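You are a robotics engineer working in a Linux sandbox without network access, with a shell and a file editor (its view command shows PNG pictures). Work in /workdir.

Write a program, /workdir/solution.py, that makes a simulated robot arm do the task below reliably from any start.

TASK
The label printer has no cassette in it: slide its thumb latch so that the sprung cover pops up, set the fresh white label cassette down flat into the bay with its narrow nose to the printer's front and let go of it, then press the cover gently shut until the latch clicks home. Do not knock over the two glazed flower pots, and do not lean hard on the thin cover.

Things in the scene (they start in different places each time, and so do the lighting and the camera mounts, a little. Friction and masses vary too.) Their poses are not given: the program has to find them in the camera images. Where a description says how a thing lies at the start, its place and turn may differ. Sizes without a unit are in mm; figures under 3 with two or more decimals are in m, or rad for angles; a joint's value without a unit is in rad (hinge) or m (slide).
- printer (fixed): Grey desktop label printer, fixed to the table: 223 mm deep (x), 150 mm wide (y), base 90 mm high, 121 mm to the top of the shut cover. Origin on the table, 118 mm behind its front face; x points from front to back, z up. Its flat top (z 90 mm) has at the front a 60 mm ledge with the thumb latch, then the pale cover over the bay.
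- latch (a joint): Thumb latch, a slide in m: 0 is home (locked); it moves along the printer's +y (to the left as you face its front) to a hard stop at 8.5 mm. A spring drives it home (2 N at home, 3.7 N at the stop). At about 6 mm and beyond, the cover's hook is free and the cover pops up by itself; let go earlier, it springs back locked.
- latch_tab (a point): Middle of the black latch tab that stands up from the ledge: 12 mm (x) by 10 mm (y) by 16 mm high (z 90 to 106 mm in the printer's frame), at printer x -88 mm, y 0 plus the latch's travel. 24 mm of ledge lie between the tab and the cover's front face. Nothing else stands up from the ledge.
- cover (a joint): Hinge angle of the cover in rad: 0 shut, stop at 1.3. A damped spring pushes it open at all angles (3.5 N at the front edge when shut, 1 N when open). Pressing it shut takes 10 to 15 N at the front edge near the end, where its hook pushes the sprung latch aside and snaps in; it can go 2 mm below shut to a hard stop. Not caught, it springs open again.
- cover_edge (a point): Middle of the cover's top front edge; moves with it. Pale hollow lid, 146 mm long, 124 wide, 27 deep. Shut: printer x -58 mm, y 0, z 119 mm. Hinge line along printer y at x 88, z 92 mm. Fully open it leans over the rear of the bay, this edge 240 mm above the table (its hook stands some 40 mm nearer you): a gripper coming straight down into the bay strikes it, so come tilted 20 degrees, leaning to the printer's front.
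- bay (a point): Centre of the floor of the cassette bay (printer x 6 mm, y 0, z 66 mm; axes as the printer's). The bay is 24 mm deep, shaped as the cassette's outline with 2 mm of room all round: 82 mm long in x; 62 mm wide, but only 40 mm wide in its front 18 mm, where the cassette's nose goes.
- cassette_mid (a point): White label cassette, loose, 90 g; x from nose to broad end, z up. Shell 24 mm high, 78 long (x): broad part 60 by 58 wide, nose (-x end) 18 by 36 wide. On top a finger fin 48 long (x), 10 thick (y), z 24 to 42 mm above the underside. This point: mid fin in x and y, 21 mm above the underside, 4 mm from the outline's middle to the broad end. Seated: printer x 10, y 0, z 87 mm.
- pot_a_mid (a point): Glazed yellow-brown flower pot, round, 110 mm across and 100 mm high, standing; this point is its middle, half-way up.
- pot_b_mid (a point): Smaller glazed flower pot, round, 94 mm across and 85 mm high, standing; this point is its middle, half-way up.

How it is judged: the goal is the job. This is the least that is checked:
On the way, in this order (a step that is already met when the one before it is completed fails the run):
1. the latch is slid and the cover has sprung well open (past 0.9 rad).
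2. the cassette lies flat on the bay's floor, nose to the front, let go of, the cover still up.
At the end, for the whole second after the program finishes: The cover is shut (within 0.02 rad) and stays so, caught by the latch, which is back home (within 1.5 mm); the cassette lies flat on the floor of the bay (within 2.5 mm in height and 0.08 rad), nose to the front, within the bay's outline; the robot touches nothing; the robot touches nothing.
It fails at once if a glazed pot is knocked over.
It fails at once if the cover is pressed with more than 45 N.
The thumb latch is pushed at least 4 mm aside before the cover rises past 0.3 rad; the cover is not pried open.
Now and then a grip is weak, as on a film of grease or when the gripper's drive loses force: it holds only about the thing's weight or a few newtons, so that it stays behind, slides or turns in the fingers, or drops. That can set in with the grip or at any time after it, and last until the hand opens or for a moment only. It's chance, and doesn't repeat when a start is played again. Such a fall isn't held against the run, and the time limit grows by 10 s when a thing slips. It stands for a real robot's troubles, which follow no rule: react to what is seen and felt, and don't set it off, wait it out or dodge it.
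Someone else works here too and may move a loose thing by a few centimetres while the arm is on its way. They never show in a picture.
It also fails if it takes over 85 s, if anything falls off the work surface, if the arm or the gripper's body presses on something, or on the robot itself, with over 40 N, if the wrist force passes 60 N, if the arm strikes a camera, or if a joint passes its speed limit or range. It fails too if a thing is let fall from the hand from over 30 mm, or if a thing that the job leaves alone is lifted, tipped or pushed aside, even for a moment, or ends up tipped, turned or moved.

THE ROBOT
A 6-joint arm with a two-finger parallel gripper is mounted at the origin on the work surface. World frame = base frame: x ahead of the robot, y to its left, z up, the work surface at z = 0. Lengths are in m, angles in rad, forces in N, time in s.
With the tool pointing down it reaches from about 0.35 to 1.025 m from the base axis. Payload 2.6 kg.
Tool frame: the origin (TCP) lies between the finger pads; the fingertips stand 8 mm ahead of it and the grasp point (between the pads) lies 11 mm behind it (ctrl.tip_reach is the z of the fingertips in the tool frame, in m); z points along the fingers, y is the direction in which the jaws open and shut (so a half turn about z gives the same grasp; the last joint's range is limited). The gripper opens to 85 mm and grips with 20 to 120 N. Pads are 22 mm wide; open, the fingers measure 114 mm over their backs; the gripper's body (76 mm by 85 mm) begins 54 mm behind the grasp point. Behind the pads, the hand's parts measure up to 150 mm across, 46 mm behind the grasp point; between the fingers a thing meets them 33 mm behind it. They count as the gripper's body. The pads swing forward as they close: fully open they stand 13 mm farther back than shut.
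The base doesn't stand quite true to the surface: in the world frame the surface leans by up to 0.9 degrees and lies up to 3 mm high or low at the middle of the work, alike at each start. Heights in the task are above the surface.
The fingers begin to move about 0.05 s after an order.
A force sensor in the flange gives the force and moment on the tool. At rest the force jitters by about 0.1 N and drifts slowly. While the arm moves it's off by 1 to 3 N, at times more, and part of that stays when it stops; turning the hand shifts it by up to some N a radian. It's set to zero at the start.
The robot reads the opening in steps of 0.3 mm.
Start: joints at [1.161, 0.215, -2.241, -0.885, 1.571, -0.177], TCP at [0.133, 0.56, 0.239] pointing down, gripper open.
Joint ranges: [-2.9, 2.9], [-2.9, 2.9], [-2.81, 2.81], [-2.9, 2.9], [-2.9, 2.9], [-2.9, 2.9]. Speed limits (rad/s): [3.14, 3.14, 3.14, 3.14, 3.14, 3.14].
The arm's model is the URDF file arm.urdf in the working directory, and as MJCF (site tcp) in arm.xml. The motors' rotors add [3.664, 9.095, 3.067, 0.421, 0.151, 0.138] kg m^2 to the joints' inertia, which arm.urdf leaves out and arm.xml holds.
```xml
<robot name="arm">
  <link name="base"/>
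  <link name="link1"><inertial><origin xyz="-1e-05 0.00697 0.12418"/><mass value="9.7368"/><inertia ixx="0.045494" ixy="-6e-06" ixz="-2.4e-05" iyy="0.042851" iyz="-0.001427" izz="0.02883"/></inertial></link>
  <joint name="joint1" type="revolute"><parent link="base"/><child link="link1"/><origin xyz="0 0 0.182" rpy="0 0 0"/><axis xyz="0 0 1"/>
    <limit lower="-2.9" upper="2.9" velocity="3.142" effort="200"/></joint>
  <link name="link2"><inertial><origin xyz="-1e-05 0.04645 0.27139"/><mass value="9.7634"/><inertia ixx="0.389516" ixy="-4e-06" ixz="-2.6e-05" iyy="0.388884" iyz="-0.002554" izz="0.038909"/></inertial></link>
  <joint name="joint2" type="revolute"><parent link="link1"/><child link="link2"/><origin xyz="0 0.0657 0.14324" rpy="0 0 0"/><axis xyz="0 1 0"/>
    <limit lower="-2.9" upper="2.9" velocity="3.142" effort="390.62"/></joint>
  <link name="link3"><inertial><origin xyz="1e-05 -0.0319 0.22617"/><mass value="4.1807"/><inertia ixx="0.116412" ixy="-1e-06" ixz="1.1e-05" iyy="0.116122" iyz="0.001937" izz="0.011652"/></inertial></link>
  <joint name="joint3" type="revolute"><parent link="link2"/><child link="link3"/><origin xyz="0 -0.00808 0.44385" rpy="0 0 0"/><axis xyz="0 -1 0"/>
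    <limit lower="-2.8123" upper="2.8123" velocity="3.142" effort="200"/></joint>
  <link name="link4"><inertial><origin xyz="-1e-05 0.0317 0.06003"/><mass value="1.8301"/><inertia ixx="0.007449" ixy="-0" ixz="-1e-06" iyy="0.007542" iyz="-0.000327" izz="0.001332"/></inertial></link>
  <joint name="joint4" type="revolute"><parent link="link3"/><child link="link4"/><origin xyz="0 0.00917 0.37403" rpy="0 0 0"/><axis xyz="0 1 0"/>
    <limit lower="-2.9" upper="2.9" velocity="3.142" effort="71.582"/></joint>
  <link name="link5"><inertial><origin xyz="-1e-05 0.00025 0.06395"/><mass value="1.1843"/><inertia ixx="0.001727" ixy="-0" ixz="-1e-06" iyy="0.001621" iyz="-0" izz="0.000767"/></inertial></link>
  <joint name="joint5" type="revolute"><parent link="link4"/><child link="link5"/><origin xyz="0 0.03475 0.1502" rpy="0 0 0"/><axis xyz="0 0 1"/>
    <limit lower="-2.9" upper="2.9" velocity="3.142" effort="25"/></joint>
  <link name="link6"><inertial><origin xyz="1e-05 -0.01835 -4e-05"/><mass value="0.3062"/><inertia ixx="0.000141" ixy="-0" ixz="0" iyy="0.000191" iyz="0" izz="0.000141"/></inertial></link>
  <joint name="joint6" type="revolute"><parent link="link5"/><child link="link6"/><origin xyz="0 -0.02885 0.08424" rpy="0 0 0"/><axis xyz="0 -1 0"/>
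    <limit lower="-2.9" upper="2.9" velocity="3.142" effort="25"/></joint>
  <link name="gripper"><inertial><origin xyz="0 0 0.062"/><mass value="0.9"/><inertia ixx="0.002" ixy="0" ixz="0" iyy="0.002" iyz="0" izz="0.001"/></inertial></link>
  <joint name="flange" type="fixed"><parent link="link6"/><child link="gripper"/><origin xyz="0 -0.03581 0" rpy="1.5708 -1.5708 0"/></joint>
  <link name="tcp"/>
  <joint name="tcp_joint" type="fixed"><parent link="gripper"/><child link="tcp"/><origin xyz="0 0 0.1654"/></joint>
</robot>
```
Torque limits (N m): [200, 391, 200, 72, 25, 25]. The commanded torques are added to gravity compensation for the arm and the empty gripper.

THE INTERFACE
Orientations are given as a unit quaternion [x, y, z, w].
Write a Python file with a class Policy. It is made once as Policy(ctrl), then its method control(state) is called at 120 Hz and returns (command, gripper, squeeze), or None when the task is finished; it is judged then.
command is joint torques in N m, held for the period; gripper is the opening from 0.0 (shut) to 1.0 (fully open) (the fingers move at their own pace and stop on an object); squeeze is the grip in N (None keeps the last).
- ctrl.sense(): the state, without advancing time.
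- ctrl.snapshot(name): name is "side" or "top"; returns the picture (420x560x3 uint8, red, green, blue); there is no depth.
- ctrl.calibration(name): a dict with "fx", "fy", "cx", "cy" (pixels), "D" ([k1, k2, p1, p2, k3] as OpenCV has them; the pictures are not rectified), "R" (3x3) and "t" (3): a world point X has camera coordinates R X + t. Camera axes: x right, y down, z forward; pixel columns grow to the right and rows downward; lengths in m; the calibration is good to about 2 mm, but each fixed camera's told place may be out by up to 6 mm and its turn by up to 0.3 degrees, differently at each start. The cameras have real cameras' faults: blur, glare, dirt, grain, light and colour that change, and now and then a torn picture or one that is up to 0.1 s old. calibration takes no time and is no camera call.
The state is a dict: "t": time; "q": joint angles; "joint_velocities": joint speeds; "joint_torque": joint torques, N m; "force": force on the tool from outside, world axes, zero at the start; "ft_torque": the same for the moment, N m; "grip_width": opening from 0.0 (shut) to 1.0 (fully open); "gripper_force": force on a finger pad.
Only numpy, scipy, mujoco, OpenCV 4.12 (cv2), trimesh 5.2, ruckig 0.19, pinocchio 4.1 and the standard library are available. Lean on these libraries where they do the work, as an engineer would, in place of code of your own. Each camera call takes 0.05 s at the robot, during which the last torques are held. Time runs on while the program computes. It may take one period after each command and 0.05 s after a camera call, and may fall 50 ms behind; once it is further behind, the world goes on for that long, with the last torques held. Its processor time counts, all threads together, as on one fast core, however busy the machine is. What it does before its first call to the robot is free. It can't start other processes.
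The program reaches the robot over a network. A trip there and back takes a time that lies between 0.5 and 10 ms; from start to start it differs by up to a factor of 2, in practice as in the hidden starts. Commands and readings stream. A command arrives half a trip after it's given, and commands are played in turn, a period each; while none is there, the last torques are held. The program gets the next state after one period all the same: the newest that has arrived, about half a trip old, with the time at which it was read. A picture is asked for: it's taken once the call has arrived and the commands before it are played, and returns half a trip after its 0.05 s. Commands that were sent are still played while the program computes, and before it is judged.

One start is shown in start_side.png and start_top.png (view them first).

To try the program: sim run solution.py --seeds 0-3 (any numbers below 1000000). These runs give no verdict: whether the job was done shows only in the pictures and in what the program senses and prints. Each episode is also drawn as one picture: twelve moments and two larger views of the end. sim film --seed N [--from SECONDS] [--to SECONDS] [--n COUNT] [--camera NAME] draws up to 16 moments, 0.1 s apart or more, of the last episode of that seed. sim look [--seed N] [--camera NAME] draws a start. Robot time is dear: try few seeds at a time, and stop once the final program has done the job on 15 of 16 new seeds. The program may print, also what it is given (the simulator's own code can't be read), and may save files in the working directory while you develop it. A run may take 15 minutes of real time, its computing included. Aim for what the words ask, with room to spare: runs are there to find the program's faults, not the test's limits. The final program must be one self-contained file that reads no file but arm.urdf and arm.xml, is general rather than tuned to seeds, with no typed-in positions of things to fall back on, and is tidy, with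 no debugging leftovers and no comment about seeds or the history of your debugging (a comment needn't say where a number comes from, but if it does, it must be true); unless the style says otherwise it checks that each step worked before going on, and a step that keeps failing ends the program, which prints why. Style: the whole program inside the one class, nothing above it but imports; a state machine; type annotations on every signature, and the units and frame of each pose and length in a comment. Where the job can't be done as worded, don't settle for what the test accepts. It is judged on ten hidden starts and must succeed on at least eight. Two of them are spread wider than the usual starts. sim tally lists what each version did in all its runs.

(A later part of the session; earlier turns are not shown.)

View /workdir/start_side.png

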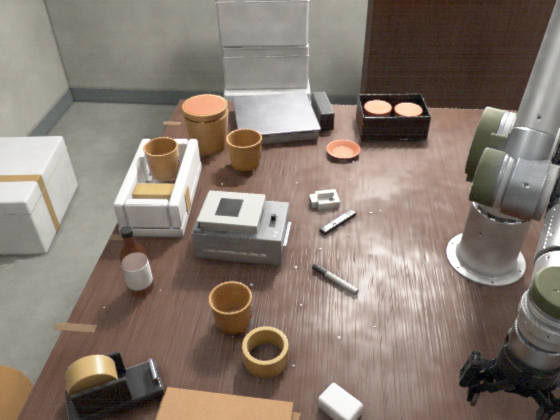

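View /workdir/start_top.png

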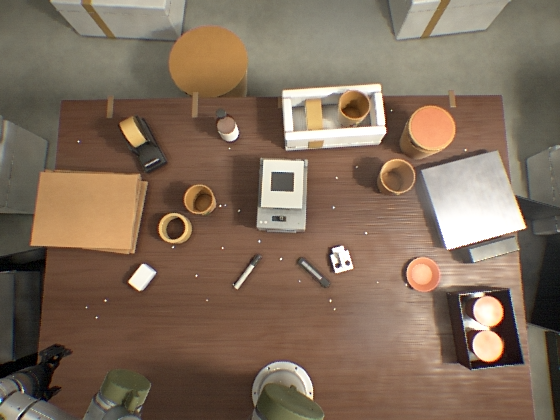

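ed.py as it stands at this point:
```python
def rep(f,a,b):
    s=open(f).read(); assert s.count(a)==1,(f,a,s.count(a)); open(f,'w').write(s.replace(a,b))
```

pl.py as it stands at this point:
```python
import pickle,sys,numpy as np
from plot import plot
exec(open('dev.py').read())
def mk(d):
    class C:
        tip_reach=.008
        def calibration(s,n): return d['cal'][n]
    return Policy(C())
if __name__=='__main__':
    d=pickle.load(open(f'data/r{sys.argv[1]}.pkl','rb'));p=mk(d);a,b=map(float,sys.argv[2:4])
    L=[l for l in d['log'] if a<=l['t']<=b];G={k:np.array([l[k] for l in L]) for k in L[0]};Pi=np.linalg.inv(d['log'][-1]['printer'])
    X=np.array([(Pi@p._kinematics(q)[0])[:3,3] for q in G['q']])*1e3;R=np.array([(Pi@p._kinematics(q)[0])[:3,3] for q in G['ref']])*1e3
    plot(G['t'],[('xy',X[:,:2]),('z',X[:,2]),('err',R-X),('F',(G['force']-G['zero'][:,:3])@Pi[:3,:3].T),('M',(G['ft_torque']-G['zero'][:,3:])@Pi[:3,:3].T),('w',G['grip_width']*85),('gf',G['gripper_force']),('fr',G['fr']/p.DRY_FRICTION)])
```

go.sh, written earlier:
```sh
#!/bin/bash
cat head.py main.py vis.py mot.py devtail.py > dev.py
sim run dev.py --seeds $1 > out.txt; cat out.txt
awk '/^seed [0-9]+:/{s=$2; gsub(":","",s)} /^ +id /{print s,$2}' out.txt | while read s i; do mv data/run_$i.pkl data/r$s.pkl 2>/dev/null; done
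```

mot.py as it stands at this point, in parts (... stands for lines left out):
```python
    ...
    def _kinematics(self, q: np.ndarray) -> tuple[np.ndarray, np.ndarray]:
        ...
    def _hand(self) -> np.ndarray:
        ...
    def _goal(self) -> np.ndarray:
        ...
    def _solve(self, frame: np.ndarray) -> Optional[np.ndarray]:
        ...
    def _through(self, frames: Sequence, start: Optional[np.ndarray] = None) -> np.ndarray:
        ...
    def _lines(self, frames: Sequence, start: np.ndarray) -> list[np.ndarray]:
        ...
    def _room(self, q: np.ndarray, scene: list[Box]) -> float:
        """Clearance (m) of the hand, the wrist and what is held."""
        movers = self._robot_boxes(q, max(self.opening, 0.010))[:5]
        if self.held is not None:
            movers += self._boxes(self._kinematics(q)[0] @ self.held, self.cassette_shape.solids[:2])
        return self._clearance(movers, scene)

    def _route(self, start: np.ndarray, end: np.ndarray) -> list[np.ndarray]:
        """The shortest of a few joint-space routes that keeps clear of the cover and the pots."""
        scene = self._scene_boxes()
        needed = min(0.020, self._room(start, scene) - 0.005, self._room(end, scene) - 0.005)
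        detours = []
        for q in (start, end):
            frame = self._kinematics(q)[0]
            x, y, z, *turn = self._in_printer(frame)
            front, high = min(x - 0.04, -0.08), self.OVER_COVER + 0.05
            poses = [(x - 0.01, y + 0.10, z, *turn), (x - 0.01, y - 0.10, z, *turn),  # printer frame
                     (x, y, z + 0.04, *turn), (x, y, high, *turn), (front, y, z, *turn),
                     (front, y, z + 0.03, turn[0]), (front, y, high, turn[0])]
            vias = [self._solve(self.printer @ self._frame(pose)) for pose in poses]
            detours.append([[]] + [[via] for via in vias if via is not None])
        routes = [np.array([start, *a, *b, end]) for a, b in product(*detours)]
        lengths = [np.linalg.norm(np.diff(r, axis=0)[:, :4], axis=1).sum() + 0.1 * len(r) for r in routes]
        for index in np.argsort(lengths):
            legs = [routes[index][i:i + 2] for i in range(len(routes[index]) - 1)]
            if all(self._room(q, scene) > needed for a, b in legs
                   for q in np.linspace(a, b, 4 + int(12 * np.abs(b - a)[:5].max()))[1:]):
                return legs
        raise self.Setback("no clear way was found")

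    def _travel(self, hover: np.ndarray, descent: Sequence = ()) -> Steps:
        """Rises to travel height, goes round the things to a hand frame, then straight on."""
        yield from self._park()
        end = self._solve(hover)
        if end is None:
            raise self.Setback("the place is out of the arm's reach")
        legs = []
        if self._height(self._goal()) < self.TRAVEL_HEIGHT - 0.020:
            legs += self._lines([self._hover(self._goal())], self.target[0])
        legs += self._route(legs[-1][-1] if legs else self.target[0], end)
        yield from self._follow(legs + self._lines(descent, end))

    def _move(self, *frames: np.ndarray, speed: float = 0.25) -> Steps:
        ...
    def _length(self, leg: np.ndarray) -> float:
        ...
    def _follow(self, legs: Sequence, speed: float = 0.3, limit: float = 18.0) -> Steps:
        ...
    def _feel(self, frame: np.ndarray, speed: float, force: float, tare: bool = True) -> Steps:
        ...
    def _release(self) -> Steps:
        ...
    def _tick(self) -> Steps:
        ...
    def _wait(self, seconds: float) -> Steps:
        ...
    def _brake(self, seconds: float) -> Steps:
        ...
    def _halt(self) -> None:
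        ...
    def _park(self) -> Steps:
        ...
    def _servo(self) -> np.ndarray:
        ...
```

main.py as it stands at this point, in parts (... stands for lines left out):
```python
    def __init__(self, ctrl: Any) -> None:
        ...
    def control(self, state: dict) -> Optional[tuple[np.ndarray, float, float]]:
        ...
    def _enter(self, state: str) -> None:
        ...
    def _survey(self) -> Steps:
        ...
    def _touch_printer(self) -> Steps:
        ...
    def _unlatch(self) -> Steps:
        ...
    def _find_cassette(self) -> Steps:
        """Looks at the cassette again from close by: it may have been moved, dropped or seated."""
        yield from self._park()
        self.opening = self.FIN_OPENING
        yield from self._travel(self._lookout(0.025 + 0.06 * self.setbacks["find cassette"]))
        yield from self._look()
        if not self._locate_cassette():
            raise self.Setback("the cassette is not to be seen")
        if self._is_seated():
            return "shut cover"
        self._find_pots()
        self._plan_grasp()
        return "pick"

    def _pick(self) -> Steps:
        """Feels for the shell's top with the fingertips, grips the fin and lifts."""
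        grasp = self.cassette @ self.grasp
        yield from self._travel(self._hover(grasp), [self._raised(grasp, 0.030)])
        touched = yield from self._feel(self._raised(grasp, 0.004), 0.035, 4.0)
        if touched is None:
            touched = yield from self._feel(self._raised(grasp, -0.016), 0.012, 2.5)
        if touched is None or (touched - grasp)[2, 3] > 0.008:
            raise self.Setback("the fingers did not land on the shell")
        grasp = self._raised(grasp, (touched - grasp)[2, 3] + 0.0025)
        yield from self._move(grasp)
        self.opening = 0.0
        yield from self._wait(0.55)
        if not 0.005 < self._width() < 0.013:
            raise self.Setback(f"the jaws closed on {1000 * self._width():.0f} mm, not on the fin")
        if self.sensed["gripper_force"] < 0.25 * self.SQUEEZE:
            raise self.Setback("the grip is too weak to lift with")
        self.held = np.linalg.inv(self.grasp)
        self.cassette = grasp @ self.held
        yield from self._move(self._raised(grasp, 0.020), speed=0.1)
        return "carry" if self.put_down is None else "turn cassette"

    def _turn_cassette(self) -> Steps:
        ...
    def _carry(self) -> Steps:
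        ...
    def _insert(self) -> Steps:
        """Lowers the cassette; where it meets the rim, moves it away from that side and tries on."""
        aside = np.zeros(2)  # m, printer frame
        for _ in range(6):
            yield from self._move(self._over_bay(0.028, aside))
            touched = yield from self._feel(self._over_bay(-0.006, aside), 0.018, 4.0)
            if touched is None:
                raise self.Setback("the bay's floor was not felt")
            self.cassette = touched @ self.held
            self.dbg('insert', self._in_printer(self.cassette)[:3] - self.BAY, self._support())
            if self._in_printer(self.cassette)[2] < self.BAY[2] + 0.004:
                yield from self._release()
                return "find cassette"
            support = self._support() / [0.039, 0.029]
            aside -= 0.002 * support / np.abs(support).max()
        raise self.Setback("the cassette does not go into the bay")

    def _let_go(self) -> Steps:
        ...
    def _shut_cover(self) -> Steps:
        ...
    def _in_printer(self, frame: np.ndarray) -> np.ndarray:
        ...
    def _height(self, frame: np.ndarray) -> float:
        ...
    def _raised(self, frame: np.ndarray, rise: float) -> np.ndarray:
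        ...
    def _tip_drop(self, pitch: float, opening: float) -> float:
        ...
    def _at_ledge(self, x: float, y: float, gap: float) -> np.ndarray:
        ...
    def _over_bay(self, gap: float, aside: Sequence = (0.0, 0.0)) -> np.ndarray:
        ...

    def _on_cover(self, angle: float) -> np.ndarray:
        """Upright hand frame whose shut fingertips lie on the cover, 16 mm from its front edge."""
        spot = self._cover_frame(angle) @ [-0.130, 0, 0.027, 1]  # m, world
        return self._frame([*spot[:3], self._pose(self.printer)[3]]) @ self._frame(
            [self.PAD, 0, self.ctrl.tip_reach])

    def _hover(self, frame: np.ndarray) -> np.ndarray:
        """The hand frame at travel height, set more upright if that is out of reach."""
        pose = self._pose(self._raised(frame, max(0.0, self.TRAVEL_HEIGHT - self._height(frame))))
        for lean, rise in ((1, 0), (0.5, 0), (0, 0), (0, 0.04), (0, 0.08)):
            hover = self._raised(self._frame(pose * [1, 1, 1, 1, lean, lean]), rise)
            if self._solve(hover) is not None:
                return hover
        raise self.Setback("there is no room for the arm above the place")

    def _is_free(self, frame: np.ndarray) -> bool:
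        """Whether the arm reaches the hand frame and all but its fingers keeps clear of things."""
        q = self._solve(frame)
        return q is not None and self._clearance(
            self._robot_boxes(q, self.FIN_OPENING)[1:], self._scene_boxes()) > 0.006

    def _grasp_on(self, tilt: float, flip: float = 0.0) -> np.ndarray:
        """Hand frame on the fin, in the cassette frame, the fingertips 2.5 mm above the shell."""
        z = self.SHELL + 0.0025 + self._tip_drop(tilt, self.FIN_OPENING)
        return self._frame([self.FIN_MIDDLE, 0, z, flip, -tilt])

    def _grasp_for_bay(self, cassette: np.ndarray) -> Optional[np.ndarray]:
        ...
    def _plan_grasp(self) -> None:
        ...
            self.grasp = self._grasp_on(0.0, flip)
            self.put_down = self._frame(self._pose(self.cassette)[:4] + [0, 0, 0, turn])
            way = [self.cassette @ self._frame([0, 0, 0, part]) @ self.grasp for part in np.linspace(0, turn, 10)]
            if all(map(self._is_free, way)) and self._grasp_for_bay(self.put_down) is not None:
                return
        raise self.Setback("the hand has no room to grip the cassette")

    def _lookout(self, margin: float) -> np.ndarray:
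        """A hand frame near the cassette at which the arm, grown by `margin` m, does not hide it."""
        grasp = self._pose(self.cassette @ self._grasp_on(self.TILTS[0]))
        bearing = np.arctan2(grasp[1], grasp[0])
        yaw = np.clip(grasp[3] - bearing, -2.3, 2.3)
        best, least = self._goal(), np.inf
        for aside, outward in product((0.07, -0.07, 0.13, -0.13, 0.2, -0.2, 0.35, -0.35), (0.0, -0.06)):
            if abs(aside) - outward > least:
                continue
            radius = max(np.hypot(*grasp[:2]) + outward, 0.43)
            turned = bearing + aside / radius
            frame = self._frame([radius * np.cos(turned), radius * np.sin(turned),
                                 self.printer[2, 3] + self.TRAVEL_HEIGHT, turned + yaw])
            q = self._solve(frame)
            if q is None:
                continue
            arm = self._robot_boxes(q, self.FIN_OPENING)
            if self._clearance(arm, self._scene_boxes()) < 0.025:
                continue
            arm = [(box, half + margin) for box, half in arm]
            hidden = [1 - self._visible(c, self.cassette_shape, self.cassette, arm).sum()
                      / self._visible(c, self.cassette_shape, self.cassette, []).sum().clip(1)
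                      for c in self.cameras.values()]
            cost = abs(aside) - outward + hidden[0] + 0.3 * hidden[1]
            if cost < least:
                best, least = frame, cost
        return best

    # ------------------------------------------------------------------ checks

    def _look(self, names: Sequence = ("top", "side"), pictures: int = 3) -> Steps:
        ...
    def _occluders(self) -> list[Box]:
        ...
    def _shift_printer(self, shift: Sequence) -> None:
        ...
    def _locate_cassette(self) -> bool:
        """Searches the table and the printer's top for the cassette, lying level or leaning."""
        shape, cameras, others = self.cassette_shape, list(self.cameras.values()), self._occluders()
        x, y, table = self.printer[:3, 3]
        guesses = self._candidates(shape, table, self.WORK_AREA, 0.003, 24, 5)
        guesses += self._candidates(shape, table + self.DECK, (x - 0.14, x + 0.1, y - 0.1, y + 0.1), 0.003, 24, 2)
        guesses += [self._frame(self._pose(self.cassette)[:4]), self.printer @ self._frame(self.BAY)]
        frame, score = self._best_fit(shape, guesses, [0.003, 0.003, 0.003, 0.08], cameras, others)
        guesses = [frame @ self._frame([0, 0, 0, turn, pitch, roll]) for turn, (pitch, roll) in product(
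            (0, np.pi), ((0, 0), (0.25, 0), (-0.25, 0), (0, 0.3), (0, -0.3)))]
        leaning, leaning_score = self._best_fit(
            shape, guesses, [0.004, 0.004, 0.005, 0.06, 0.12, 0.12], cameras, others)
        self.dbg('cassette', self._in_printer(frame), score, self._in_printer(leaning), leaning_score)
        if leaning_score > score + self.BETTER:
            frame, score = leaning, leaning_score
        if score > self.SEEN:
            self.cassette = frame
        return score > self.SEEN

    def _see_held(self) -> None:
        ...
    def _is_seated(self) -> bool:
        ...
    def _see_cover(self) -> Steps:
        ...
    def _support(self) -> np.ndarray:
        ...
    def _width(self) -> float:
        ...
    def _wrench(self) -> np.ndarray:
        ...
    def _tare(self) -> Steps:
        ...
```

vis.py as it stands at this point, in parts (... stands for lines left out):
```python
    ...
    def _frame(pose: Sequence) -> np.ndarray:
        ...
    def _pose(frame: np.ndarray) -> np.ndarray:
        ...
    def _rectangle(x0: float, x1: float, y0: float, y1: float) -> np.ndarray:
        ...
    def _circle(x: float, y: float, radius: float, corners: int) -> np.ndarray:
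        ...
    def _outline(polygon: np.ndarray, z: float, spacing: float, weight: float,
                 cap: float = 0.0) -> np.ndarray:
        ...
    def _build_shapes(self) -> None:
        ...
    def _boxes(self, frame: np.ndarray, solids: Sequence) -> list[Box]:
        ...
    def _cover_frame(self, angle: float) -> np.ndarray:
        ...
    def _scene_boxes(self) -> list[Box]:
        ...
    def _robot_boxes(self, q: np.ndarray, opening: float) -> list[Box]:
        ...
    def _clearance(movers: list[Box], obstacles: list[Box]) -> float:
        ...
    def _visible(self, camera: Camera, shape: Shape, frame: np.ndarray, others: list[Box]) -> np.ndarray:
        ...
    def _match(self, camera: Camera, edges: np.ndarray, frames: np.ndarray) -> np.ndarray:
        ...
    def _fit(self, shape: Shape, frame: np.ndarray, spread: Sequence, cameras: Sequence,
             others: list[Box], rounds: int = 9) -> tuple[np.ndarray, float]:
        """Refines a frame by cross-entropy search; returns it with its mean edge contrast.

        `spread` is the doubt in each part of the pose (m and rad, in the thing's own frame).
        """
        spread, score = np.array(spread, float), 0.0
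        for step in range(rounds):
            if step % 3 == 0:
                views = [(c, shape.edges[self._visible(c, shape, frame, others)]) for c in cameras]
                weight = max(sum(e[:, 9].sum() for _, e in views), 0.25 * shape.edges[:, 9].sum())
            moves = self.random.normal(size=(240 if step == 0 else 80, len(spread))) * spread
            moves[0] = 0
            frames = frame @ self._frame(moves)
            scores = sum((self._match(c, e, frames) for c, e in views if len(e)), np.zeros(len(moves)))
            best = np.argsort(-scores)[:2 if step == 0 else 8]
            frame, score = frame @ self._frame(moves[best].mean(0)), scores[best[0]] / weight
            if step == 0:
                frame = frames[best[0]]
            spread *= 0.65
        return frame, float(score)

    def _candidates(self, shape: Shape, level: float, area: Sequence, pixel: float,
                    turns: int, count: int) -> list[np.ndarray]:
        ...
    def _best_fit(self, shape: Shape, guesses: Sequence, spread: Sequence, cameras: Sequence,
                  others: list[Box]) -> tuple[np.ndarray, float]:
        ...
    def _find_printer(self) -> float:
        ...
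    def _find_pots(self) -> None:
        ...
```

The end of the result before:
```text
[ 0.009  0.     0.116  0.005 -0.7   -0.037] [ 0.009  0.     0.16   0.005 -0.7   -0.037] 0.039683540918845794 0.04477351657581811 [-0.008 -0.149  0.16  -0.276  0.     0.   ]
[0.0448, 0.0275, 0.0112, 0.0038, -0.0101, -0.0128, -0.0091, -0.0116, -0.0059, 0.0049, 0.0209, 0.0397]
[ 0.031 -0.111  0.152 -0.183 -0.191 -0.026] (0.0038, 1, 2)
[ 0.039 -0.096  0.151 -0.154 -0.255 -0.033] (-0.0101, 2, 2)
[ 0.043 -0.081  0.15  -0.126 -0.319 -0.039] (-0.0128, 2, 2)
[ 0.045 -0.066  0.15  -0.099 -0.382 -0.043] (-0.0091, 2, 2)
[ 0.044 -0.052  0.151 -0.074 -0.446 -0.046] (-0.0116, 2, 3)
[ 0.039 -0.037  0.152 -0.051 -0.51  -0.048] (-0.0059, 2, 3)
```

```bash
cd /workdir; python - <<'E'
from ed import rep
s=open('mot.py').read();i=s.index('    def _route(');j=s.index('    def _travel(')
open('mot.py','w').write(s[:i]+'''    def _detours(self, q: np.ndarray, scatter: int) -> list[list]:
        """No waypoint, a few obvious ones near joint angles q, and `scatter` random ones."""
        x, y, z, *turn = self._in_printer(self._kinematics(q)[0])
        front, high = min(x - 0.04, -0.08), self.OVER_COVER + 0.05  # m, printer frame, as are the poses
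        poses = [(x - 0.01, y + 0.10, z, *turn), (x - 0.01, y - 0.10, z, *turn),
                 (x, y, z + 0.04, *turn), (x, y, high, *turn), (front, y, z, *turn),
                 (front, y, z + 0.03, turn[0]), (front, y, high, turn[0])]
        poses += list(self.random.uniform([x - 0.12, y - 0.12, z, turn[0], -0.5],
                                          [x + 0.02, y + 0.12, z + 0.08, turn[0], 0.1], (scatter, 5)))
        waypoints = [self._solve(self.printer @ self._frame(pose)) for pose in poses]
        return [[]] + [[waypoint] for waypoint in waypoints if waypoint is not None]

    def _route(self, start: np.ndarray, end: np.ndarray) -> list[np.ndarray]:
        """Legs of a short joint-space route that keeps clear of the cover and the pots."""
        scene, clear = self._scene_boxes(), {}
        needed = min(0.020, self._room(start, scene) - 0.005, self._room(end, scene) - 0.005)

        def is_clear(leg: np.ndarray) -> bool:
            if leg.tobytes() not in clear:
                way = np.linspace(*leg, 4 + int(12 * np.abs(leg[1] - leg[0])[:5].max()))
                clear[leg.tobytes()] = all(self._room(q, scene) > needed for q in way[1:])
            return clear[leg.tobytes()]

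        for scatter in (0, 16):
            routes = [np.array([start, *a, *b, end])
                      for a, b in product(self._detours(start, scatter), self._detours(end, scatter))]
            costs = [np.linalg.norm(np.diff(r, axis=0)[:, :4], axis=1).sum() + 0.1 * len(r) for r in routes]
            for index in np.argsort(costs):
                legs = [routes[index][i:i + 2] for i in range(len(routes[index]) - 1)]
                if all(map(is_clear, [legs[-1], *legs])):
                    return legs
        raise self.Setback("no clear way was found")

'''+s[j:])
s=open('main.py').read();i=s.index('    def _hover(');j=s.index('    def _is_free(')
open('main.py','w').write(s[:i]+'''    def _hover(self, frame: np.ndarray) -> np.ndarray:
        """The hand frame at travel height; more upright or farther forward if it needs the room."""
        pose = self._pose(self._raised(frame, max(0.0, self.TRAVEL_HEIGHT - self._height(frame))))
        for forward, (lean, rise) in product((0, 0.015, 0.030), ((1, 0), (0.5, 0), (0, 0), (0, 0.05))):
            shift = self.printer[:3, :3] @ [-forward, 0, rise]  # m, world
            hover = self._frame(pose * [1, 1, 1, 1, lean, lean] + [*shift, 0, 0, 0])
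            if self._is_free(hover):
                return hover
        raise self.Setback("there is no room for the arm above the place")

'''+s[j:])
rep('main.py','for _ in range(6):\n            yield from self._move(self._over_bay(0.028','for _ in range(7):\n            yield from self._move(self._over_bay(0.028')
rep('main.py','aside -= 0.002 * support / np.abs(support).max()','aside -= support / np.abs(support).max() * [0.002, 0.001]')
E
cp devtail0.py devtail.py; cat head.py main.py vis.py mot.py devtail.py > dev.py
cat > stress.py <<'E'
# offline planning stress test over made-up layouts (no robot time)
from pl import *
import time,collections
from multiprocessing import Pool
d=pickle.load(open('data/s0.pkl','rb'))
def one(k):
    rng=np.random.default_rng(k);p=mk(d);p.dbg=lambda*a:0;p.sensed=d['st'][0];p._halt();p.wrenches.append(np.zeros(6))
    p.printer=p._frame([rng.uniform(.47,.65),rng.uniform(-.17,.17),0,rng.uniform(-.42,.42)]);mode=k%4
    if mode<3:
        while 1:
            p.cassette=p._frame([rng.uniform(.38,.68),rng.uniform(-.43,.43),0,rng.uniform(-2.6,2.6)])
            if p._clearance(p._boxes(p.cassette,p.cassette_shape.solids),p._scene_boxes())>.025 and abs(p._in_printer(p.cassette)[1])>.1: break
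    else:
        j=k//4%3;p.cassette=p.printer@p._frame([[.017,0,.0795,0,-.33],[-.003,0,.078,0,.33],[rng.uniform(-.05,0),rng.uniform(-.04,.04),.09,rng.uniform(-.5,.5)]][j]);mode+=j
    T=[];stage='ledge'
    def go(g):
        t=time.time();next(g);t=time.time()-t;n=sum(1 for _ in g);p.parked=True;p.sensed=dict(p.sensed,q=p.target[0]);T.append(n/120+t)
    try:
        for p.ledge_pitch in np.radians([0,3,6,9]):
            if all(p._solve(p._at_ledge(-0.100,0,z)) is not None for z in (-0.005,0.020)): break
        p.opening=.05;go(p._travel(p._at_ledge(-.091,0,.045),[p._at_ledge(-.091,0,.012)]));go(p._move(p._at_ledge(-.096,.012,.004),p._at_ledge(-.096,.012,.05)))
        for _ in range(2):
            stage='look';p.opening=.032;go(p._travel(p._lookout(.025)));stage='plan';p._plan_grasp();g=p.cassette@p.grasp;stage='pick'
            go(p._travel(p._hover(g),[p._raised(g,.03)]));go(p._move(p._raised(g,-.016)));go(p._move(p._raised(g,.02)))
            if p.put_down is None: break
            stage='turn';go(p._move(p._raised(p.put_down@p.grasp,.02)));p.cassette=p.put_down
        p.held=np.linalg.inv(p.grasp);p.opening=0;stage='carry'
        doors=[p._over_bay(0.050, aside) for aside in ((-0.025, 0), (-0.010, 0), (-0.010, 0.04), (-0.010, -0.04), (0, 0))];go(p._travel(next(filter(p._is_free, doors), doors[0]),[p._over_bay(.03)]))
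        stage='insert';go(p._move(p._over_bay(-.006)));go(p._move(p._over_bay(.024)));p.held=None;p.opening=.032;p.cassette=p.printer@p._frame(p.BAY)
        stage='look2';go(p._travel(p._lookout(.025)));b=p._on_cover(1.44);stage='shut';p.opening=0;go(p._travel(p._raised(b,p.OVER_COVER-p._height(b)),[b]));p._through([p._on_cover(a) for a in np.linspace(1.44,-.04,12)])
        return max(mode,2),'ok' if _==0 else 'ok turn',max(T),''
    except p.Setback as e: return max(mode,2),stage+': '+str(e),0,f'k{k} r={np.hypot(*p.printer[:2,3]):.3f} yaw={p._pose(p.printer)[3]-np.arctan2(p.printer[1,3],p.printer[0,3]):.2f} cas r={np.hypot(*p.cassette[:2,3]):.3f} {p._in_printer(p.cassette)[:4].round(3)}'
if __name__=='__main__':
    with Pool(4) as P: R=P.map(one,range(400))
    for k,v in sorted(collections.Counter(r[:2] for r in R).items()): print(k,v)
    print(np.percentile([r[2] for r in R],[50,90,100]))
    for r in sorted(R):
        if r[3]: print(r[0],r[1][:30],r[3])
E
OMP_NUM_THREADS=1 python stress.py
```

```text
(2, "insert: the way is out of the arm's reach") 1
(2, 'ok') 271
(2, 'ok turn') 16
(2, "pick: the way is out of the arm's reach") 10
(2, 'plan: the hand has no room to grip the cassette') 2
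(3, 'ok') 33
(3, "pick: the way is out of the arm's reach") 1
(4, 'plan: the hand has no room to grip the cassette') 33
(5, 'ok') 32
(5, 'ok turn') 1
[2.64728267 3.71820071 4.80672596]
2 insert: the way is out of the  k113 r=0.497 yaw=-0.06 cas r=0.600 [ 0.093 -0.144  0.    -2.852]
2 pick: the way is out of the ar k141 r=0.626 yaw=-0.69 cas r=0.436 [-0.099 -0.192  0.     0.94 ]
2 pick: the way is out of the ar k216 r=0.640 yaw=-0.25 cas r=0.429 [-0.198 -0.23   0.    -0.172]
2 pick: the way is out of the ar k277 r=0.569 yaw=0.10 cas r=0.400 [-0.179  0.161  0.     0.386]
2 pick: the way is out of the ar k290 r=0.550 yaw=0.06 cas r=0.423 [-0.141  0.141  0.    -0.524]
2 pick: the way is out of the ar k298 r=0.565 yaw=-0.11 cas r=0.428 [-0.158 -0.208  0.     0.687]
2 pick: the way is out of the ar k346 r=0.514 yaw=-0.43 cas r=0.447 [-0.021 -0.227  0.    -0.214]
2 pick: the way is out of the ar k373 r=0.639 yaw=0.23 cas r=0.449 [-0.183  0.238  0.     0.575]
2 pick: the way is out of the ar k384 r=0.573 yaw=-0.16 cas r=0.387 [-0.185 -0.16   0.    -1.778]
2 pick: the way is out of the ar k396 r=0.548 yaw=0.43 cas r=0.434 [-0.065  0.23   0.    -0.015]
2 pick: the way is out of the ar k94 r=0.522 yaw=-0.00 cas r=0.420 [-0.163 -0.218  0.    -1.424]
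2 plan: the hand has no room to  k326 r=0.479 yaw=0.29 cas r=0.661 [ 0.153 -0.114  0.     0.603]
2 plan: the hand has no room to  k73 r=0.563 yaw=-0.08 cas r=0.717 [ 0.148 -0.148  0.    -2.239]
3 pick: the way is out of the ar k387 r=0.536 yaw=0.04 cas r=0.553 [0.017 0.    0.08  0.   ]
4 plan: the hand has no room to  k103 r=0.535 yaw=-0.09 cas r=0.532 [-0.003  0.     0.078 -0.   ]
4 plan: the hand has no room to  k115 r=0.597 yaw=-0.02 cas r=0.594 [-0.003  0.     0.078  0.   ]
4 plan: the hand has no room to  k127 r=0.491 yaw=0.03 cas r=0.488 [-0.003  0.     0.078 -0.   ]
4 plan: the hand has no room to  k139 r=0.546 yaw=-0.35 cas r=0.543 [-0.003  0.     0.078  0.   ]
4 plan: the hand has no room to  k151 r=0.561 yaw=0.26 cas r=0.558 [-0.003  0.     0.078  0.   ]
4 plan: the hand has no room to  k163 r=0.636 yaw=0.31 cas r=0.633 [-0.003  0.     0.078 -0.   ]
4 plan: the hand has no room to  k175 r=0.571 yaw=-0.37 cas r=0.569 [-0.003  0.     0.078  0.   ]
4 plan: the hand has no room to  k187 r=0.518 yaw=0.10 cas r=0.515 [-0.003  0.     0.078 -0.   ]
4 plan: the hand has no room to  k19 r=0.565 yaw=-0.45 cas r=0.562 [-0.003 -0.     0.078  0.   ]
4 plan: the hand has no room to  k199 r=0.592 yaw=-0.42 cas r=0.590 [-0.003  0.     0.078 -0.   ]
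4 plan: the hand has no room to  k211 r=0.552 yaw=-0.17 cas r=0.549 [-0.003 -0.     0.078 -0.   ]
4 plan: the hand has no room to  k223 r=0.630 yaw=0.20 cas r=0.627 [-0.003  0.     0.078  0.   ]
4 plan: the hand has no room to  k235 r=0.579 yaw=-0.11 cas r=0.576 [-0.003 -0.     0.078  0.   ]
4 plan: the hand has no room to  k247 r=0.612 yaw=-0.05 cas r=0.609 [-0.003  0.     0.078  0.   ]
4 plan: the hand has no room to  k259 r=0.578 yaw=0.10 cas r=0.575 [-0.003  0.     0.078 -0.   ]
4 plan: the hand has no room to  k271 r=0.622 yaw=-0.10 cas r=0.619 [-0.003  0.     0.078 -0.   ]
4 plan: the hand has no room to  k283 r=0.607 yaw=0.06 cas r=0.604 [-0.003  0.     0.078 -0.   ]
4 plan: the hand has no room to  k295 r=0.517 yaw=0.68 cas r=0.515 [-0.003  0.     0.078  0.   ]
4 plan: the hand has no room to  k307 r=0.587 yaw=0.03 cas r=0.584 [-0.003 -0.     0.078 -0.   ]
4 plan: the hand has no room to  k31 r=0.649 yaw=0.37 cas r=0.647 [-0.003  0.     0.078  0.   ]
4 plan: the hand has no room to  k319 r=0.523 yaw=-0.41 cas r=0.520 [-0.003  0.     0.078  0.   ]
4 plan: the hand has no room to  k331 r=0.534 yaw=-0.11 cas r=0.531 [-0.003  0.     0.078  0.   ]
4 plan: the hand has no room to  k343 r=0.628 yaw=0.03 cas r=0.625 [-0.003  0.     0.078 -0.   ]
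4 plan: the hand has no room to  k355 r=0.512 yaw=0.07 cas r=0.509 [-0.003  0.     0.078 -0.   ]
4 plan: the hand has no room to  k367 r=0.557 yaw=-0.06 cas r=0.554 [-0.003 -0.     0.078  0.   ]
4 plan: the hand has no room to  k379 r=0.582 yaw=-0.36 cas r=0.579 [-0.003  0.     0.078  0.   ]
4 plan: the hand has no room to  k391 r=0.494 yaw=-0.26 cas r=0.491 [-0.003 -0.     0.078 -0.   ]
4 plan: the hand has no room to  k43 r=0.608 yaw=-0.15 cas r=0.605 [-0.003 -0.     0.078  0.   ]
4 plan: the hand has no room to  k55 r=0.632 yaw=-0.44 cas r=0.630 [-0.003  0.     0.078 -0.   ]
4 plan: the hand has no room to  k67 r=0.559 yaw=0.24 cas r=0.556 [-0.003  0.     0.078  0.   ]
4 plan: the hand has no room to  k7 r=0.598 yaw=0.00 cas r=0.595 [-0.003 -0.     0.078 -0.   ]
4 plan: the hand has no room to  k79 r=0.652 yaw=0.58 cas r=0.649 [-0.003 -0.     0.078 -0.   ]
4 plan: the hand has no room to  k91 r=0.539 yaw=0.01 cas r=0.536 [-0.003  0.     0.078 -0.   ]
```

```bash
cd /workdir; python - <<'E'
from ed import rep
import re
s=open('head.py').read()
s=re.sub(r"    TILTS = .*\n","""    GRASPS = (                                      # best first: the hand's lean to the nose (rad)
        (0.35, 0.004), (0.28, 0.004), (0.21, -0.002),  # and its x on the fin (m, cassette frame)
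        (0.45, -0.008), (0.55, -0.008), (0.65, -0.008))
""",s)
s=re.sub(r"    FIN_MIDDLE = .*\n","",s)
open('head.py','w').write(s)
s=open('main.py').read();i=s.index('    def _grasp_on(');j=s.index('    def _lookout(')
open('main.py','w').write(s[:i]+'''    def _can_approach(self, grasp: np.ndarray) -> bool:
        """Whether the hand can come down to a hand frame, and feel some way past it."""
        try:
            way = [self._raised(grasp, rise) for rise in (0.035, -0.018)]
            self._lines(way, self._solve(self._hover(grasp)))
        except self.Setback:
            return False
        return self._is_free(grasp) and self._is_free(way[0])

    def _grasp_on(self, tilt: float, x: float, flip: float = 0.0) -> np.ndarray:
        """Hand frame at x (m) on the fin, in the cassette frame, the fingertips just off the shell."""
        z = self.SHELL + self.TIP_GAP + self._tip_drop(tilt, self.FIN_OPENING)
        return self._frame([x, 0, z, flip, -tilt])

    def _grasp_for_bay(self, cassette: np.ndarray) -> Optional[np.ndarray]:
        """A grasp that is free both at the cassette frame and in the bay."""
        bay = self.printer @ self._frame(self.BAY)
        for tilt, x in self.GRASPS:
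            grasp = self._grasp_on(tilt, x)
            if self._can_approach(cassette @ grasp) and all(
                    self._is_free(self._raised(bay @ grasp, rise)) for rise in (-0.008, 0.032)):
                return grasp
        return None

    def _plan_grasp(self) -> None:
        """Chooses a grasp for the bay or, failing that, another one and a turn that allows one."""
        self.put_down, grasp = None, self._grasp_for_bay(self.cassette)
        if grasp is not None:
            self.grasp = grasp
            return
        for turn in np.radians([45, -45, 90, -90, 135, -135]):
            self.put_down = self._frame(self._pose(self.cassette)[:4] + [0, 0, 0, turn])
            if self._grasp_for_bay(self.put_down) is None:
                continue
            for tilt, flip in product((0.0, 0.3, -0.3), (0.0, np.pi)):
                self.grasp = self._grasp_on(tilt, self.GRASPS[0][1], flip)
                way = [self.cassette @ self._frame([0, 0, 0.020, part]) @ self.grasp
                       for part in np.linspace(0, turn, 24)]
                if all(map(self._is_free, way)) and all(
                        self._can_approach(place @ self.grasp) for place in (self.cassette, self.put_down)):
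                    return
        raise self.Setback("the hand has no room to grip the cassette")

'''+s[j:])
rep('main.py','self._grasp_on(self.TILTS[0])','self._grasp_on(*self.GRASPS[0])')
rep('main.py','(touched - grasp)[2, 3] + 0.0025)','(touched - grasp)[2, 3] + self.TIP_GAP)')
rep('head.py','    SQUEEZE =','    TIP_GAP = 0.0025                                # m, from fingertips to shell before gripping\n    SQUEEZE =')
E
cat head.py main.py vis.py mot.py devtail.py > dev.py; OMP_NUM_THREADS=1 python stress.py
```

```text
(2, 'ok') 273
(2, 'ok turn') 26
(2, 'plan: the hand has no room to grip the cassette') 1
(3, 'ok') 33
(3, 'plan: the hand has no room to grip the cassette') 1
(4, 'ok') 31
(4, 'plan: the hand has no room to grip the cassette') 2
(5, 'ok') 32
(5, 'ok turn') 1
[2.72625478 3.81627311 4.80529712]
2 plan: the hand has no room to  k326 r=0.479 yaw=0.29 cas r=0.661 [ 0.153 -0.114  0.     0.603]
3 plan: the hand has no room to  k171 r=0.496 yaw=-0.14 cas r=0.513 [0.017 0.    0.08  0.   ]
4 plan: the hand has no room to  k127 r=0.491 yaw=0.03 cas r=0.488 [-0.003  0.     0.078 -0.   ]
4 plan: the hand has no room to  k391 r=0.494 yaw=-0.26 cas r=0.491 [-0.003 -0.     0.078 -0.   ]
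```

```bash
cd /workdir; (cat devtail0.py; echo "MODES={59586:('rim',-.019,0,0),68966:('rim',.010,0,0)}"; cat inj.py) > devtail.py; ./go.sh 3,4,9,15 | grep -v -E "shift|drawn|-> (touch|unlatch)"
```

```text
seed 3: ran (32.49 s, 2.04 s of it while the program computed)
  peaks (forces smoothed over 0.04 s; joint_speed as a share of its limit): {'wrist_N': 7.4, 'joint_speed': 0.62}; upsets: ['cassette was moved 25 mm at 2.7 s']
  printed:
    0.0 cassette [-0.1069, -0.2687, 0.0004, -1.0274, 0.0, 0.0] 1.6514 [-0.107, -0.2697, 0.0, -1.0227, -0.0344, -0.0265] 1.6702
    9.6 cover 1.3 [-3.0, 94.0, 313.0]
    9.6 -> find cassette
    11.4 cassette [-0.1186, -0.2468, -0.0004, -1.0263, 0.0, 0.0] 1.6592 [-0.1184, -0.2475, -0.0006, -1.0171, -0.036, -0.0115] 1.6734
    11.4 -> pick
    16.4 -> carry
    18.5 inhand [0.0004, 0.0, 0.0014, -0.0, 0.0026, -0.0] 1.2902 [0.0003, 0.0, 0.0014, -0.0, 0.0032, -0.0] 1.2894
    18.5 -> insert
    18.9 -> let go
    20.0 -> find cassette
    21.2 cassette [-0.0058, 0.0006, 0.0731, -0.0287, 0.0, 0.0] 0.8788 [-0.0119, 0.0004, 0.0672, -0.0165, 0.5001, -0.0421] 1.0219
    21.2 -> pick
    'pick' failed at 23.6 s because the fingers did not land on the shell.
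    23.6 -> let go
    24.2 -> find cassette
    25.4 cassette [-0.0058, 0.0006, 0.0735, -0.0272, 0.0, 0.0] 0.8704 [-0.0129, -0.0003, 0.0843, 0.0356, 0.4856, 0.0302] 1.3676
    'find cassette' failed at 25.4 s because the hand has no room to grip the cassette.
    25.4 -> find cassette
    26.8 cassette [-0.0769, -0.0432, -0.0036, 0.3358, 0.0, 0.0] 0.3371 [-0.07, -0.044, -0.0044, -3.007, 0.4256, 0.1526] 0.1374
    'find cassette' failed at 26.8 s because the cassette is not to be seen.
    26.8 -> find cassette
    29.3 cassette [-0.006, 0.0005, 0.0756, -0.0204, 0.0, 0.0] 0.9392 [-0.0135, -0.0003, 0.0858, -0.0144, 0.5013, -0.0205] 1.4826
    'find cassette' failed at 29.3 s because the hand has no room to grip the cassette.
    29.3 -> find cassette
    30.7 cassette [-0.0766, -0.0427, -0.006, 0.3391, 0.0, 0.0] 0.2187 [-0.0704, -0.0424, -0.0151, -2.9661, 0.1988, 0.1121] 0.2088
    Giving up: 'find cassette' failed 4 times, last because the cassette is not to be seen.
    id 59586
seed 4: ran (51.27 s, 1.61 s of it while the program computed)
  peaks (forces smoothed over 0.04 s; joint_speed as a share of its limit): {'wrist_N': 15.91, 'joint_speed': 0.62}
  printed:
    0.0 cassette [0.1255, -0.4288, -0.0051, -1.9115, 0.0, 0.0] 1.4986 [0.1256, -0.4296, -0.0053, -1.9236, -0.0316, 0.0108] 1.5073
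    9.3 cover 1.3 [19.0, 59.0, 107.0]
    9.3 -> find cassette
    11.7 cassette [0.1255, -0.4282, -0.0042, -1.9134, 0.0, 0.0] 1.5092 [0.1256, -0.4291, -0.0044, -1.9259, -0.0336, 0.0123] 1.5198
    11.7 -> pick
    'pick' failed at 16.2 s because the grip is too weak to lift with.
    16.2 -> let go
    16.8 -> find cassette
    18.2 cassette [0.1222, -0.4269, -0.0034, -1.9193, 0.0, 0.0] 1.4841 [0.1226, -0.4276, -0.0036, -1.9225, -0.025, 0.023] 1.4951
    18.2 -> pick
    22.9 -> carry
    26.9 inhand [0.0007, 0.0, 0.0012, 0.0, -0.0005, 0.0] 1.1763 [0.0007, 0.0, 0.0011, 0.0, -0.0004, 0.0] 1.1761
    26.9 -> insert
    27.3 -> let go
    28.4 -> find cassette
    29.8 cassette [0.0097, -0.0007, 0.0844, 0.0133, 0.0, 0.0] 1.0697 [0.018, -0.0009, 0.0796, -0.0089, -0.3631, -0.0244] 1.3892
    29.8 -> pick
    35.1 -> carry
    36.7 inhand [0.0005, 0.0, 0.0004, -0.0, 0.0037, -0.0] 1.2669 [0.0004, 0.0, 0.0006, -0.0, 0.0043, -0.0] 1.2668
    36.7 -> insert
    39.0 insert [0.0001, 0.0001, -0.001] [0.0396, -0.0036]
    39.6 -> find cassette
    41.5 cassette [0.0058, 0.0002, 0.0662, -0.0018, 0.0, 0.0] 1.4687 [0.0054, 0.0011, 0.0658, 0.0025, 0.0185, 0.0399] 1.5461
    41.5 -> shut cover
    48.2 press [-0.0315, 0.0001, 0.124]
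    49.5 cover 0.0 [253.0, 146.0, 40.0]
    Done: the cassette is in the bay and the cover is latched.
    id 68966
seed 9: ran (21.92 s, 2.02 s of it while the program computed)
  peaks (forces smoothed over 0.04 s; joint_speed as a share of its limit): {'wrist_N': 9.09, 'joint_speed': 0.65}; upsets: ['cassette was moved 22 mm at 1.9 s']
  printed:
    0.0 cassette [-0.0601, 0.3637, 0.0091, 1.2576, 0.0, 0.0] 1.4789 [-0.0599, 0.3641, 0.009, 1.2598, -0.0265, 0.0001] 1.4927
    9.0 cover 1.3 [-18.0, 78.0, 232.0]
    9.0 -> find cassette
    10.9 cassette [-0.0233, 0.0488, 0.0123, -3.1296, 0.0, 0.0] 1.8031 [-0.0224, 0.0496, 0.0109, 0.0106, -0.0048, 0.0444] 2.0885
    'find cassette' failed at 10.9 s because the hand has no room to grip the cassette.
    10.9 -> find cassette
    13.7 cassette [-0.0258, 0.0484, 0.012, 0.0098, 0.0, 0.0] 1.8302 [-0.0187, 0.0493, 0.0107, -3.1347, 0.0013, -0.0436] 2.1569
    'find cassette' failed at 13.7 s because the hand has no room to grip the cassette.
    13.7 -> find cassette
    16.8 cassette [-0.0181, 0.0486, 0.0119, -3.128, 0.0, 0.0] 1.8237 [-0.0224, 0.0495, 0.0106, -0.0151, 0.0213, 0.0476] 2.125
    'find cassette' failed at 16.8 s because the hand has no room to grip the cassette.
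    16.8 -> find cassette
    19.8 cassette [-0.0255, 0.0485, 0.0119, 0.015, 0.0, 0.0] 1.8285 [-0.0293, 0.0491, 0.0104, 0.0265, -0.0208, 0.0448] 2.1957
    Giving up: 'find cassette' failed 4 times, last because the hand has no room to grip the cassette.
    id 40777
seed 15: ran (33.07 s, 0.78 s of it while the program computed)
  peaks (forces smoothed over 0.04 s; joint_speed as a share of its limit): {'wrist_N': 15.17, 'joint_speed': 0.65}
  printed:
    0.0 cassette [-0.1211, 0.1511, 0.0042, 1.7136, 0.0, 0.0] 1.6577 [-0.1215, 0.1514, 0.004, 1.7094, -0.0125, 0.0127] 1.6583
    9.6 cover 1.3 [-12.0, 66.0, 171.0]
    9.6 -> find cassette
    11.3 cassette [-0.1211, 0.151, 0.0029, 1.7166, 0.0, 0.0] 1.6404 [-0.121, 0.1513, 0.0027, 1.7197, -0.0154, -0.0041] 1.6422
    11.3 -> pick
    16.0 -> carry
    18.7 inhand [0.0006, -0.0, 0.0004, 0.0, -0.0221, -0.0] 1.0636 [0.0005, -0.0, 0.0004, 0.0, -0.0209, -0.0] 1.068
    18.7 -> insert
    21.0 insert [0.0003, -0.0, -0.0013] [-0.0319, 0.01]
    21.7 -> find cassette
    23.3 cassette [0.0058, 0.0006, 0.0659, 0.0049, 0.0, 0.0] 1.3404 [0.0057, 0.001, 0.0659, 0.009, 0.0073, 0.0263] 1.3724
    23.3 -> shut cover
    30.1 press [-0.0314, -0.0, 0.1239]
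    31.4 cover 0.0 [175.0, 92.0, 45.0]
    Done: the cassette is in the bay and the cover is latched.
    id 17447
4 run
```

```bash
cd /workdir; cp data/r3.pkl data/rnoseup.pkl; cp data/nosedown.pkl data/rnosedown.pkl; cp data/r9.pkl data/rghost.pkl; python - <<'E'
from ed import rep
rep('vis.py','''                weight = max(sum(e[:, 9].sum() for _, e in views), 0.25 * shape.edges[:, 9].sum())''','''                weight = max(sum(e[:, 9].sum() for _, e in views),  # a glimpse is weak evidence
                             0.33 * len(views) * shape.edges[:, 9].sum())''')
rep('main.py','''        guesses = self._candidates(shape, table, self.WORK_AREA, 0.003, 24, 5)
''','''        guesses = [guess for guess in self._candidates(shape, table, self.WORK_AREA, 0.003, 24, 8)
                   if np.any(np.abs(self._in_printer(guess)[:2]) > [0.120, 0.090])]
''')
rep('main.py','''        guesses = [frame @ self._frame([0, 0, 0, turn, pitch, roll]) for turn, (pitch, roll) in product(
            (0, np.pi), ((0, 0), (0.25, 0), (-0.25, 0), (0, 0.3), (0, -0.3)))]
''','''        pivot = self._frame([0.018, 0, self.SHELL])  # between the reels, which even a level fit finds
        guesses = [frame @ pivot @ self._frame([0, 0, 0, 0, pitch, roll]) @ np.linalg.inv(pivot)
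                   for pitch, roll in product((-0.5, -0.25, 0, 0.25, 0.5), (-0.3, 0, 0.3))]
        guesses.append(self.cassette)
''')
rep('main.py','''[0.004, 0.004, 0.005, 0.06, 0.12, 0.12]''','''[0.003, 0.003, 0.003, 0.06, 0.09, 0.09]''')
rep('head.py','(0.45, -0.008), (0.55, -0.008), (0.65, -0.008))','(0.45, -0.008), (0.55, -0.008), (0.65, -0.008), (0.75, -0.008))')
s=open('main.py').read();i=s.index('            arm = [(box, half + margin)');j=s.index('            if cost < least')
open('main.py','w').write(s[:i]+'''            cost = abs(aside) - outward
            for growth, (name, worth) in product((0.010, margin), (("top", 0.7), ("side", 0.2))):
                grown = [(box, half + growth) for box, half in arm]
                seen, whole = (self._visible(self.cameras[name], self.cassette_shape, self.cassette, b).sum()
                               for b in (grown, []))
                cost += worth * (1 - seen / max(whole, 1))
'''+s[j:])
rep('main.py','self._lookout(0.025 + 0.06 * self.setbacks["find cassette"])','self._lookout(0.030 + 0.04 * self.setbacks["find cassette"])')
rep('main.py','(0.07, -0.07, 0.13, -0.13, 0.2, -0.2, 0.35, -0.35)','(0.07, -0.07, 0.13, -0.13, 0.2, -0.2, 0.3, -0.3, 0.4, -0.4)')
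E
cp devtail0.py devtail.py; cat head.py main.py vis.py mot.py devtail.py > dev.py
cat > replay.py <<'E'
from pl import *
import glob,time
for fn in (sys.argv[1:] or sorted(glob.glob('data/r*.pkl'))):
    d=pickle.load(open(fn,'rb'));p=mk(d)
    for t in sorted({x[0] for x in d['pics'] if x[3]['state']=='find cassette'}):
        for n,c in p.cameras.items():
            P=[x for x in d['pics'] if x[0]==t and x[1]==n];i=P[0][3];c.matrix=i['mat'];c.develop([x[2] for x in P])
        p.printer=i['printer'];p.pots=i['pots'] if isinstance(i['pots'],dict) else {(r,h):f for f,r,h in i['pots']};p.sensed=dict(t=t,q=i['q'],grip_width=i['w']/.085);p.cassette=i['cassette'];p._halt()
        p.dbg=lambda tag,a,s,b,u:print(fn[6:-4],f'{t:.1f}',a[:4].round(3),round(s,2),b.round(3),round(u,2),end=' ')
        t0=time.time();ok=p._locate_cassette();r=''
        if ok and not p._is_seated():
            try: p._plan_grasp();r=(p._pose(p.grasp)[4].round(2).item(),p.put_down is not None)
            except p.Setback as e: r='NOGRASP'
        print(ok,p._is_seated(),r,round(time.time()-t0,2))
E
OMP_NUM_THREADS=1 python replay.py; OMP_NUM_THREADS=1 python stress.py
```

```text
11 11.3 [-0.088  0.318  0.006 -1.066] 1.64 [-0.088  0.318  0.006 -1.068  0.012 -0.011] 1.65 True False (-0.35, False) 0.21
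11 20.2 [-0.087  0.318  0.005 -0.273] 1.65 [-0.087  0.317  0.005 -0.272 -0.014 -0.006] 1.65 True False (-0.35, False) 0.2
11 32.0 [ 0.006  0.001  0.066 -0.005] 1.41 [ 0.006  0.002  0.066 -0.002  0.016  0.025] 1.47 True True  0.19
12 11.4 [ 0.23  -0.314 -0.004  0.593] 1.49 [ 0.23  -0.315 -0.004  0.591  0.007 -0.018] 1.49 True False (-0.35, False) 0.19
12 25.6 [ 0.006  0.001  0.066 -0.005] 1.2 [0.006 0.002 0.066 0.003 0.034 0.058] 1.32 True True  0.17
15 11.3 [-0.121  0.151  0.003  1.716] 1.64 [-0.121  0.151  0.003  1.721 -0.014 -0.007] 1.64 True False (-0.35, False) 0.21
15 23.3 [0.006 0.001 0.066 0.008] 1.34 [0.005 0.001 0.066 0.011 0.017 0.036] 1.38 True True  0.19
3 11.4 [-0.119 -0.247 -0.    -1.028] 1.66 [-1.190e-01 -2.480e-01 -1.000e-03 -1.023e+00 -3.500e-02 -1.900e-02] 1.68 True False (-0.35, False) 0.21
3 21.2 [-0.008 -0.     0.091 -0.031] 0.74 [-0.014 -0.     0.087  0.005  0.547  0.003] 1.48 True False NOGRASP 0.42
3 25.4 [-0.006  0.001  0.073 -0.03 ] 0.87 [-0.015 -0.     0.088 -0.011  0.553 -0.017] 1.48 True False NOGRASP 0.41
3 26.8 [-0.006  0.001  0.074 -0.034] 0.87 [-0.014 -0.     0.087 -0.005  0.546 -0.015] 1.48 True False NOGRASP 0.4
3 29.3 [-0.006  0.001  0.074 -0.028] 0.95 [-0.014  0.     0.087  0.002  0.534  0.005] 1.5 True False NOGRASP 0.39
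3 30.7 [-0.006  0.     0.075 -0.024] 0.87 [-0.015 -0.001  0.088 -0.027  0.55  -0.054] 1.5 True False NOGRASP 0.42
4 11.7 [ 0.126 -0.428 -0.004 -1.915] 1.51 [ 0.126 -0.429 -0.004 -1.926 -0.033  0.01 ] 1.52 True False (-0.35, False) 0.21
4 18.2 [ 0.122 -0.427 -0.003 -1.917] 1.49 [ 0.122 -0.428 -0.004 -1.928 -0.032  0.01 ] 1.5 True False (-0.35, False) 0.21
4 29.8 [ 0.01  -0.001  0.084  0.015] 1.07 [ 0.017  0.     0.079 -0.012 -0.306  0.027] 1.34 True False (-0.35, False) 0.21
4 41.5 [0.006 0.    0.066 0.001] 1.47 [0.006 0.001 0.066 0.001 0.013 0.03 ] 1.55 True True  0.19
5 11.6 [-0.085  0.248  0.005 -1.965] 1.55 [-0.085  0.248  0.005 -1.966  0.007 -0.005] 1.55 True False (-0.35, False) 0.21
5 23.4 [-0.002  0.005  0.09   0.091] 1.33 [-0.003  0.006  0.091  0.088  0.037  0.026] 1.35 True False (-0.35, False) 0.2
5 33.6 [ 0.006  0.001  0.067 -0.017] 1.19 [ 0.006  0.001  0.066 -0.012 -0.006  0.031] 1.27 True True  0.19
9 10.9 [-0.08   0.357  0.006  1.264] 1.52 [-0.08   0.357  0.006  1.266 -0.025 -0.02 ] 1.52 True False (-0.35, False) 0.2
9 13.7 [-0.08   0.357  0.006  1.262] 1.54 [-0.08   0.358  0.006  1.263 -0.026 -0.   ] 1.55 True False (-0.35, False) 0.19
9 16.8 [-0.08   0.357  0.006  1.262] 1.56 [-0.08   0.358  0.006  1.263 -0.026  0.002] 1.57 True False (-0.35, False) 0.19
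9 19.8 [-0.08   0.357  0.006  1.261] 1.54 [-8.000e-02  3.580e-01  6.000e-03  1.262e+00 -2.100e-02 -1.000e-03] 1.55 True False (-0.35, False) 0.2
ghost 10.9 [-0.08   0.357  0.006  1.264] 1.52 [-0.08   0.357  0.006  1.266 -0.025 -0.02 ] 1.52 True False (-0.35, False) 0.21
ghost 13.7 [-0.08   0.357  0.006  1.262] 1.54 [-0.08   0.358  0.006  1.263 -0.026 -0.   ] 1.55 True False (-0.35, False) 0.19
ghost 16.8 [-0.08   0.357  0.006  1.262] 1.56 [-0.08   0.358  0.006  1.263 -0.026  0.002] 1.57 True False (-0.35, False) 0.19
ghost 19.8 [-0.08   0.357  0.006  1.261] 1.54 [-8.000e-02  3.580e-01  6.000e-03  1.262e+00 -2.100e-02 -1.000e-03] 1.55 True False (-0.35, False) 0.18
nosedown 11.7 [ 0.126 -0.428 -0.004 -1.915] 1.51 [ 0.126 -0.429 -0.004 -1.926 -0.033  0.01 ] 1.52 True False (-0.35, False) 0.21
nosedown 23.3 [ 0.01  -0.001  0.084  0.013] 1.07 [ 0.016  0.003  0.077 -0.013 -0.278  0.115] 1.4 True False (-0.28, False) 0.21
nosedown 24.9 [ 0.01  -0.001  0.084  0.017] 1.08 [ 0.017  0.     0.079 -0.014 -0.321  0.025] 1.37 True False (-0.28, False) 0.2
nosedown 26.5 [ 0.01  -0.001  0.084  0.016] 1.08 [ 0.015  0.003  0.077 -0.007 -0.228  0.109] 1.39 True False (-0.35, False) 0.2
nosedown 28.1 [ 0.01  -0.001  0.084  0.014] 1.07 [ 0.017 -0.001  0.079 -0.009 -0.344 -0.016] 1.39 True False (-0.28, False) 0.2
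noseup 11.4 [-0.119 -0.247 -0.    -1.028] 1.66 [-1.190e-01 -2.480e-01 -1.000e-03 -1.023e+00 -3.500e-02 -1.900e-02] 1.68 True False (-0.35, False) 0.21
noseup 21.2 [-0.008 -0.     0.091 -0.031] 0.74 [-0.014 -0.     0.087  0.005  0.547  0.003] 1.48 True False NOGRASP 0.42
noseup 25.4 [-0.006  0.001  0.073 -0.03 ] 0.87 [-0.015 -0.     0.088 -0.011  0.553 -0.017] 1.48 True False NOGRASP 0.41
noseup 26.8 [-0.006  0.001  0.074 -0.034] 0.87 [-0.014 -0.     0.087 -0.005  0.546 -0.015] 1.48 True False NOGRASP 0.42
noseup 29.3 [-0.006  0.001  0.074 -0.028] 0.95 [-0.014  0.     0.087  0.002  0.534  0.005] 1.5 True False NOGRASP 0.42
noseup 30.7 [-0.006  0.     0.075 -0.024] 0.87 [-0.015 -0.001  0.088 -0.027  0.55  -0.054] 1.5 True False NOGRASP 0.44
(2, 'ok') 273
(2, 'ok turn') 26
(2, 'plan: the hand has no room to grip the cassette') 1
(3, 'ok') 33
(3, 'plan: the hand has no room to grip the cassette') 1
(4, 'ok') 31
(4, 'plan: the hand has no room to grip the cassette') 2
(5, 'ok') 32
(5, 'ok turn') 1
[2.72539576 3.81383997 4.80215619]
2 plan: the hand has no room to  k326 r=0.479 yaw=0.29 cas r=0.661 [ 0.153 -0.114  0.     0.603]
3 plan: the hand has no room to  k171 r=0.496 yaw=-0.14 cas r=0.513 [0.017 0.    0.08  0.   ]
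4 plan: the hand has no room to  k127 r=0.491 yaw=0.03 cas r=0.488 [-0.003  0.     0.078 -0.   ]
4 plan: the hand has no room to  k391 r=0.494 yaw=-0.26 cas r=0.491 [-0.003 -0.     0.078 -0.   ]
```

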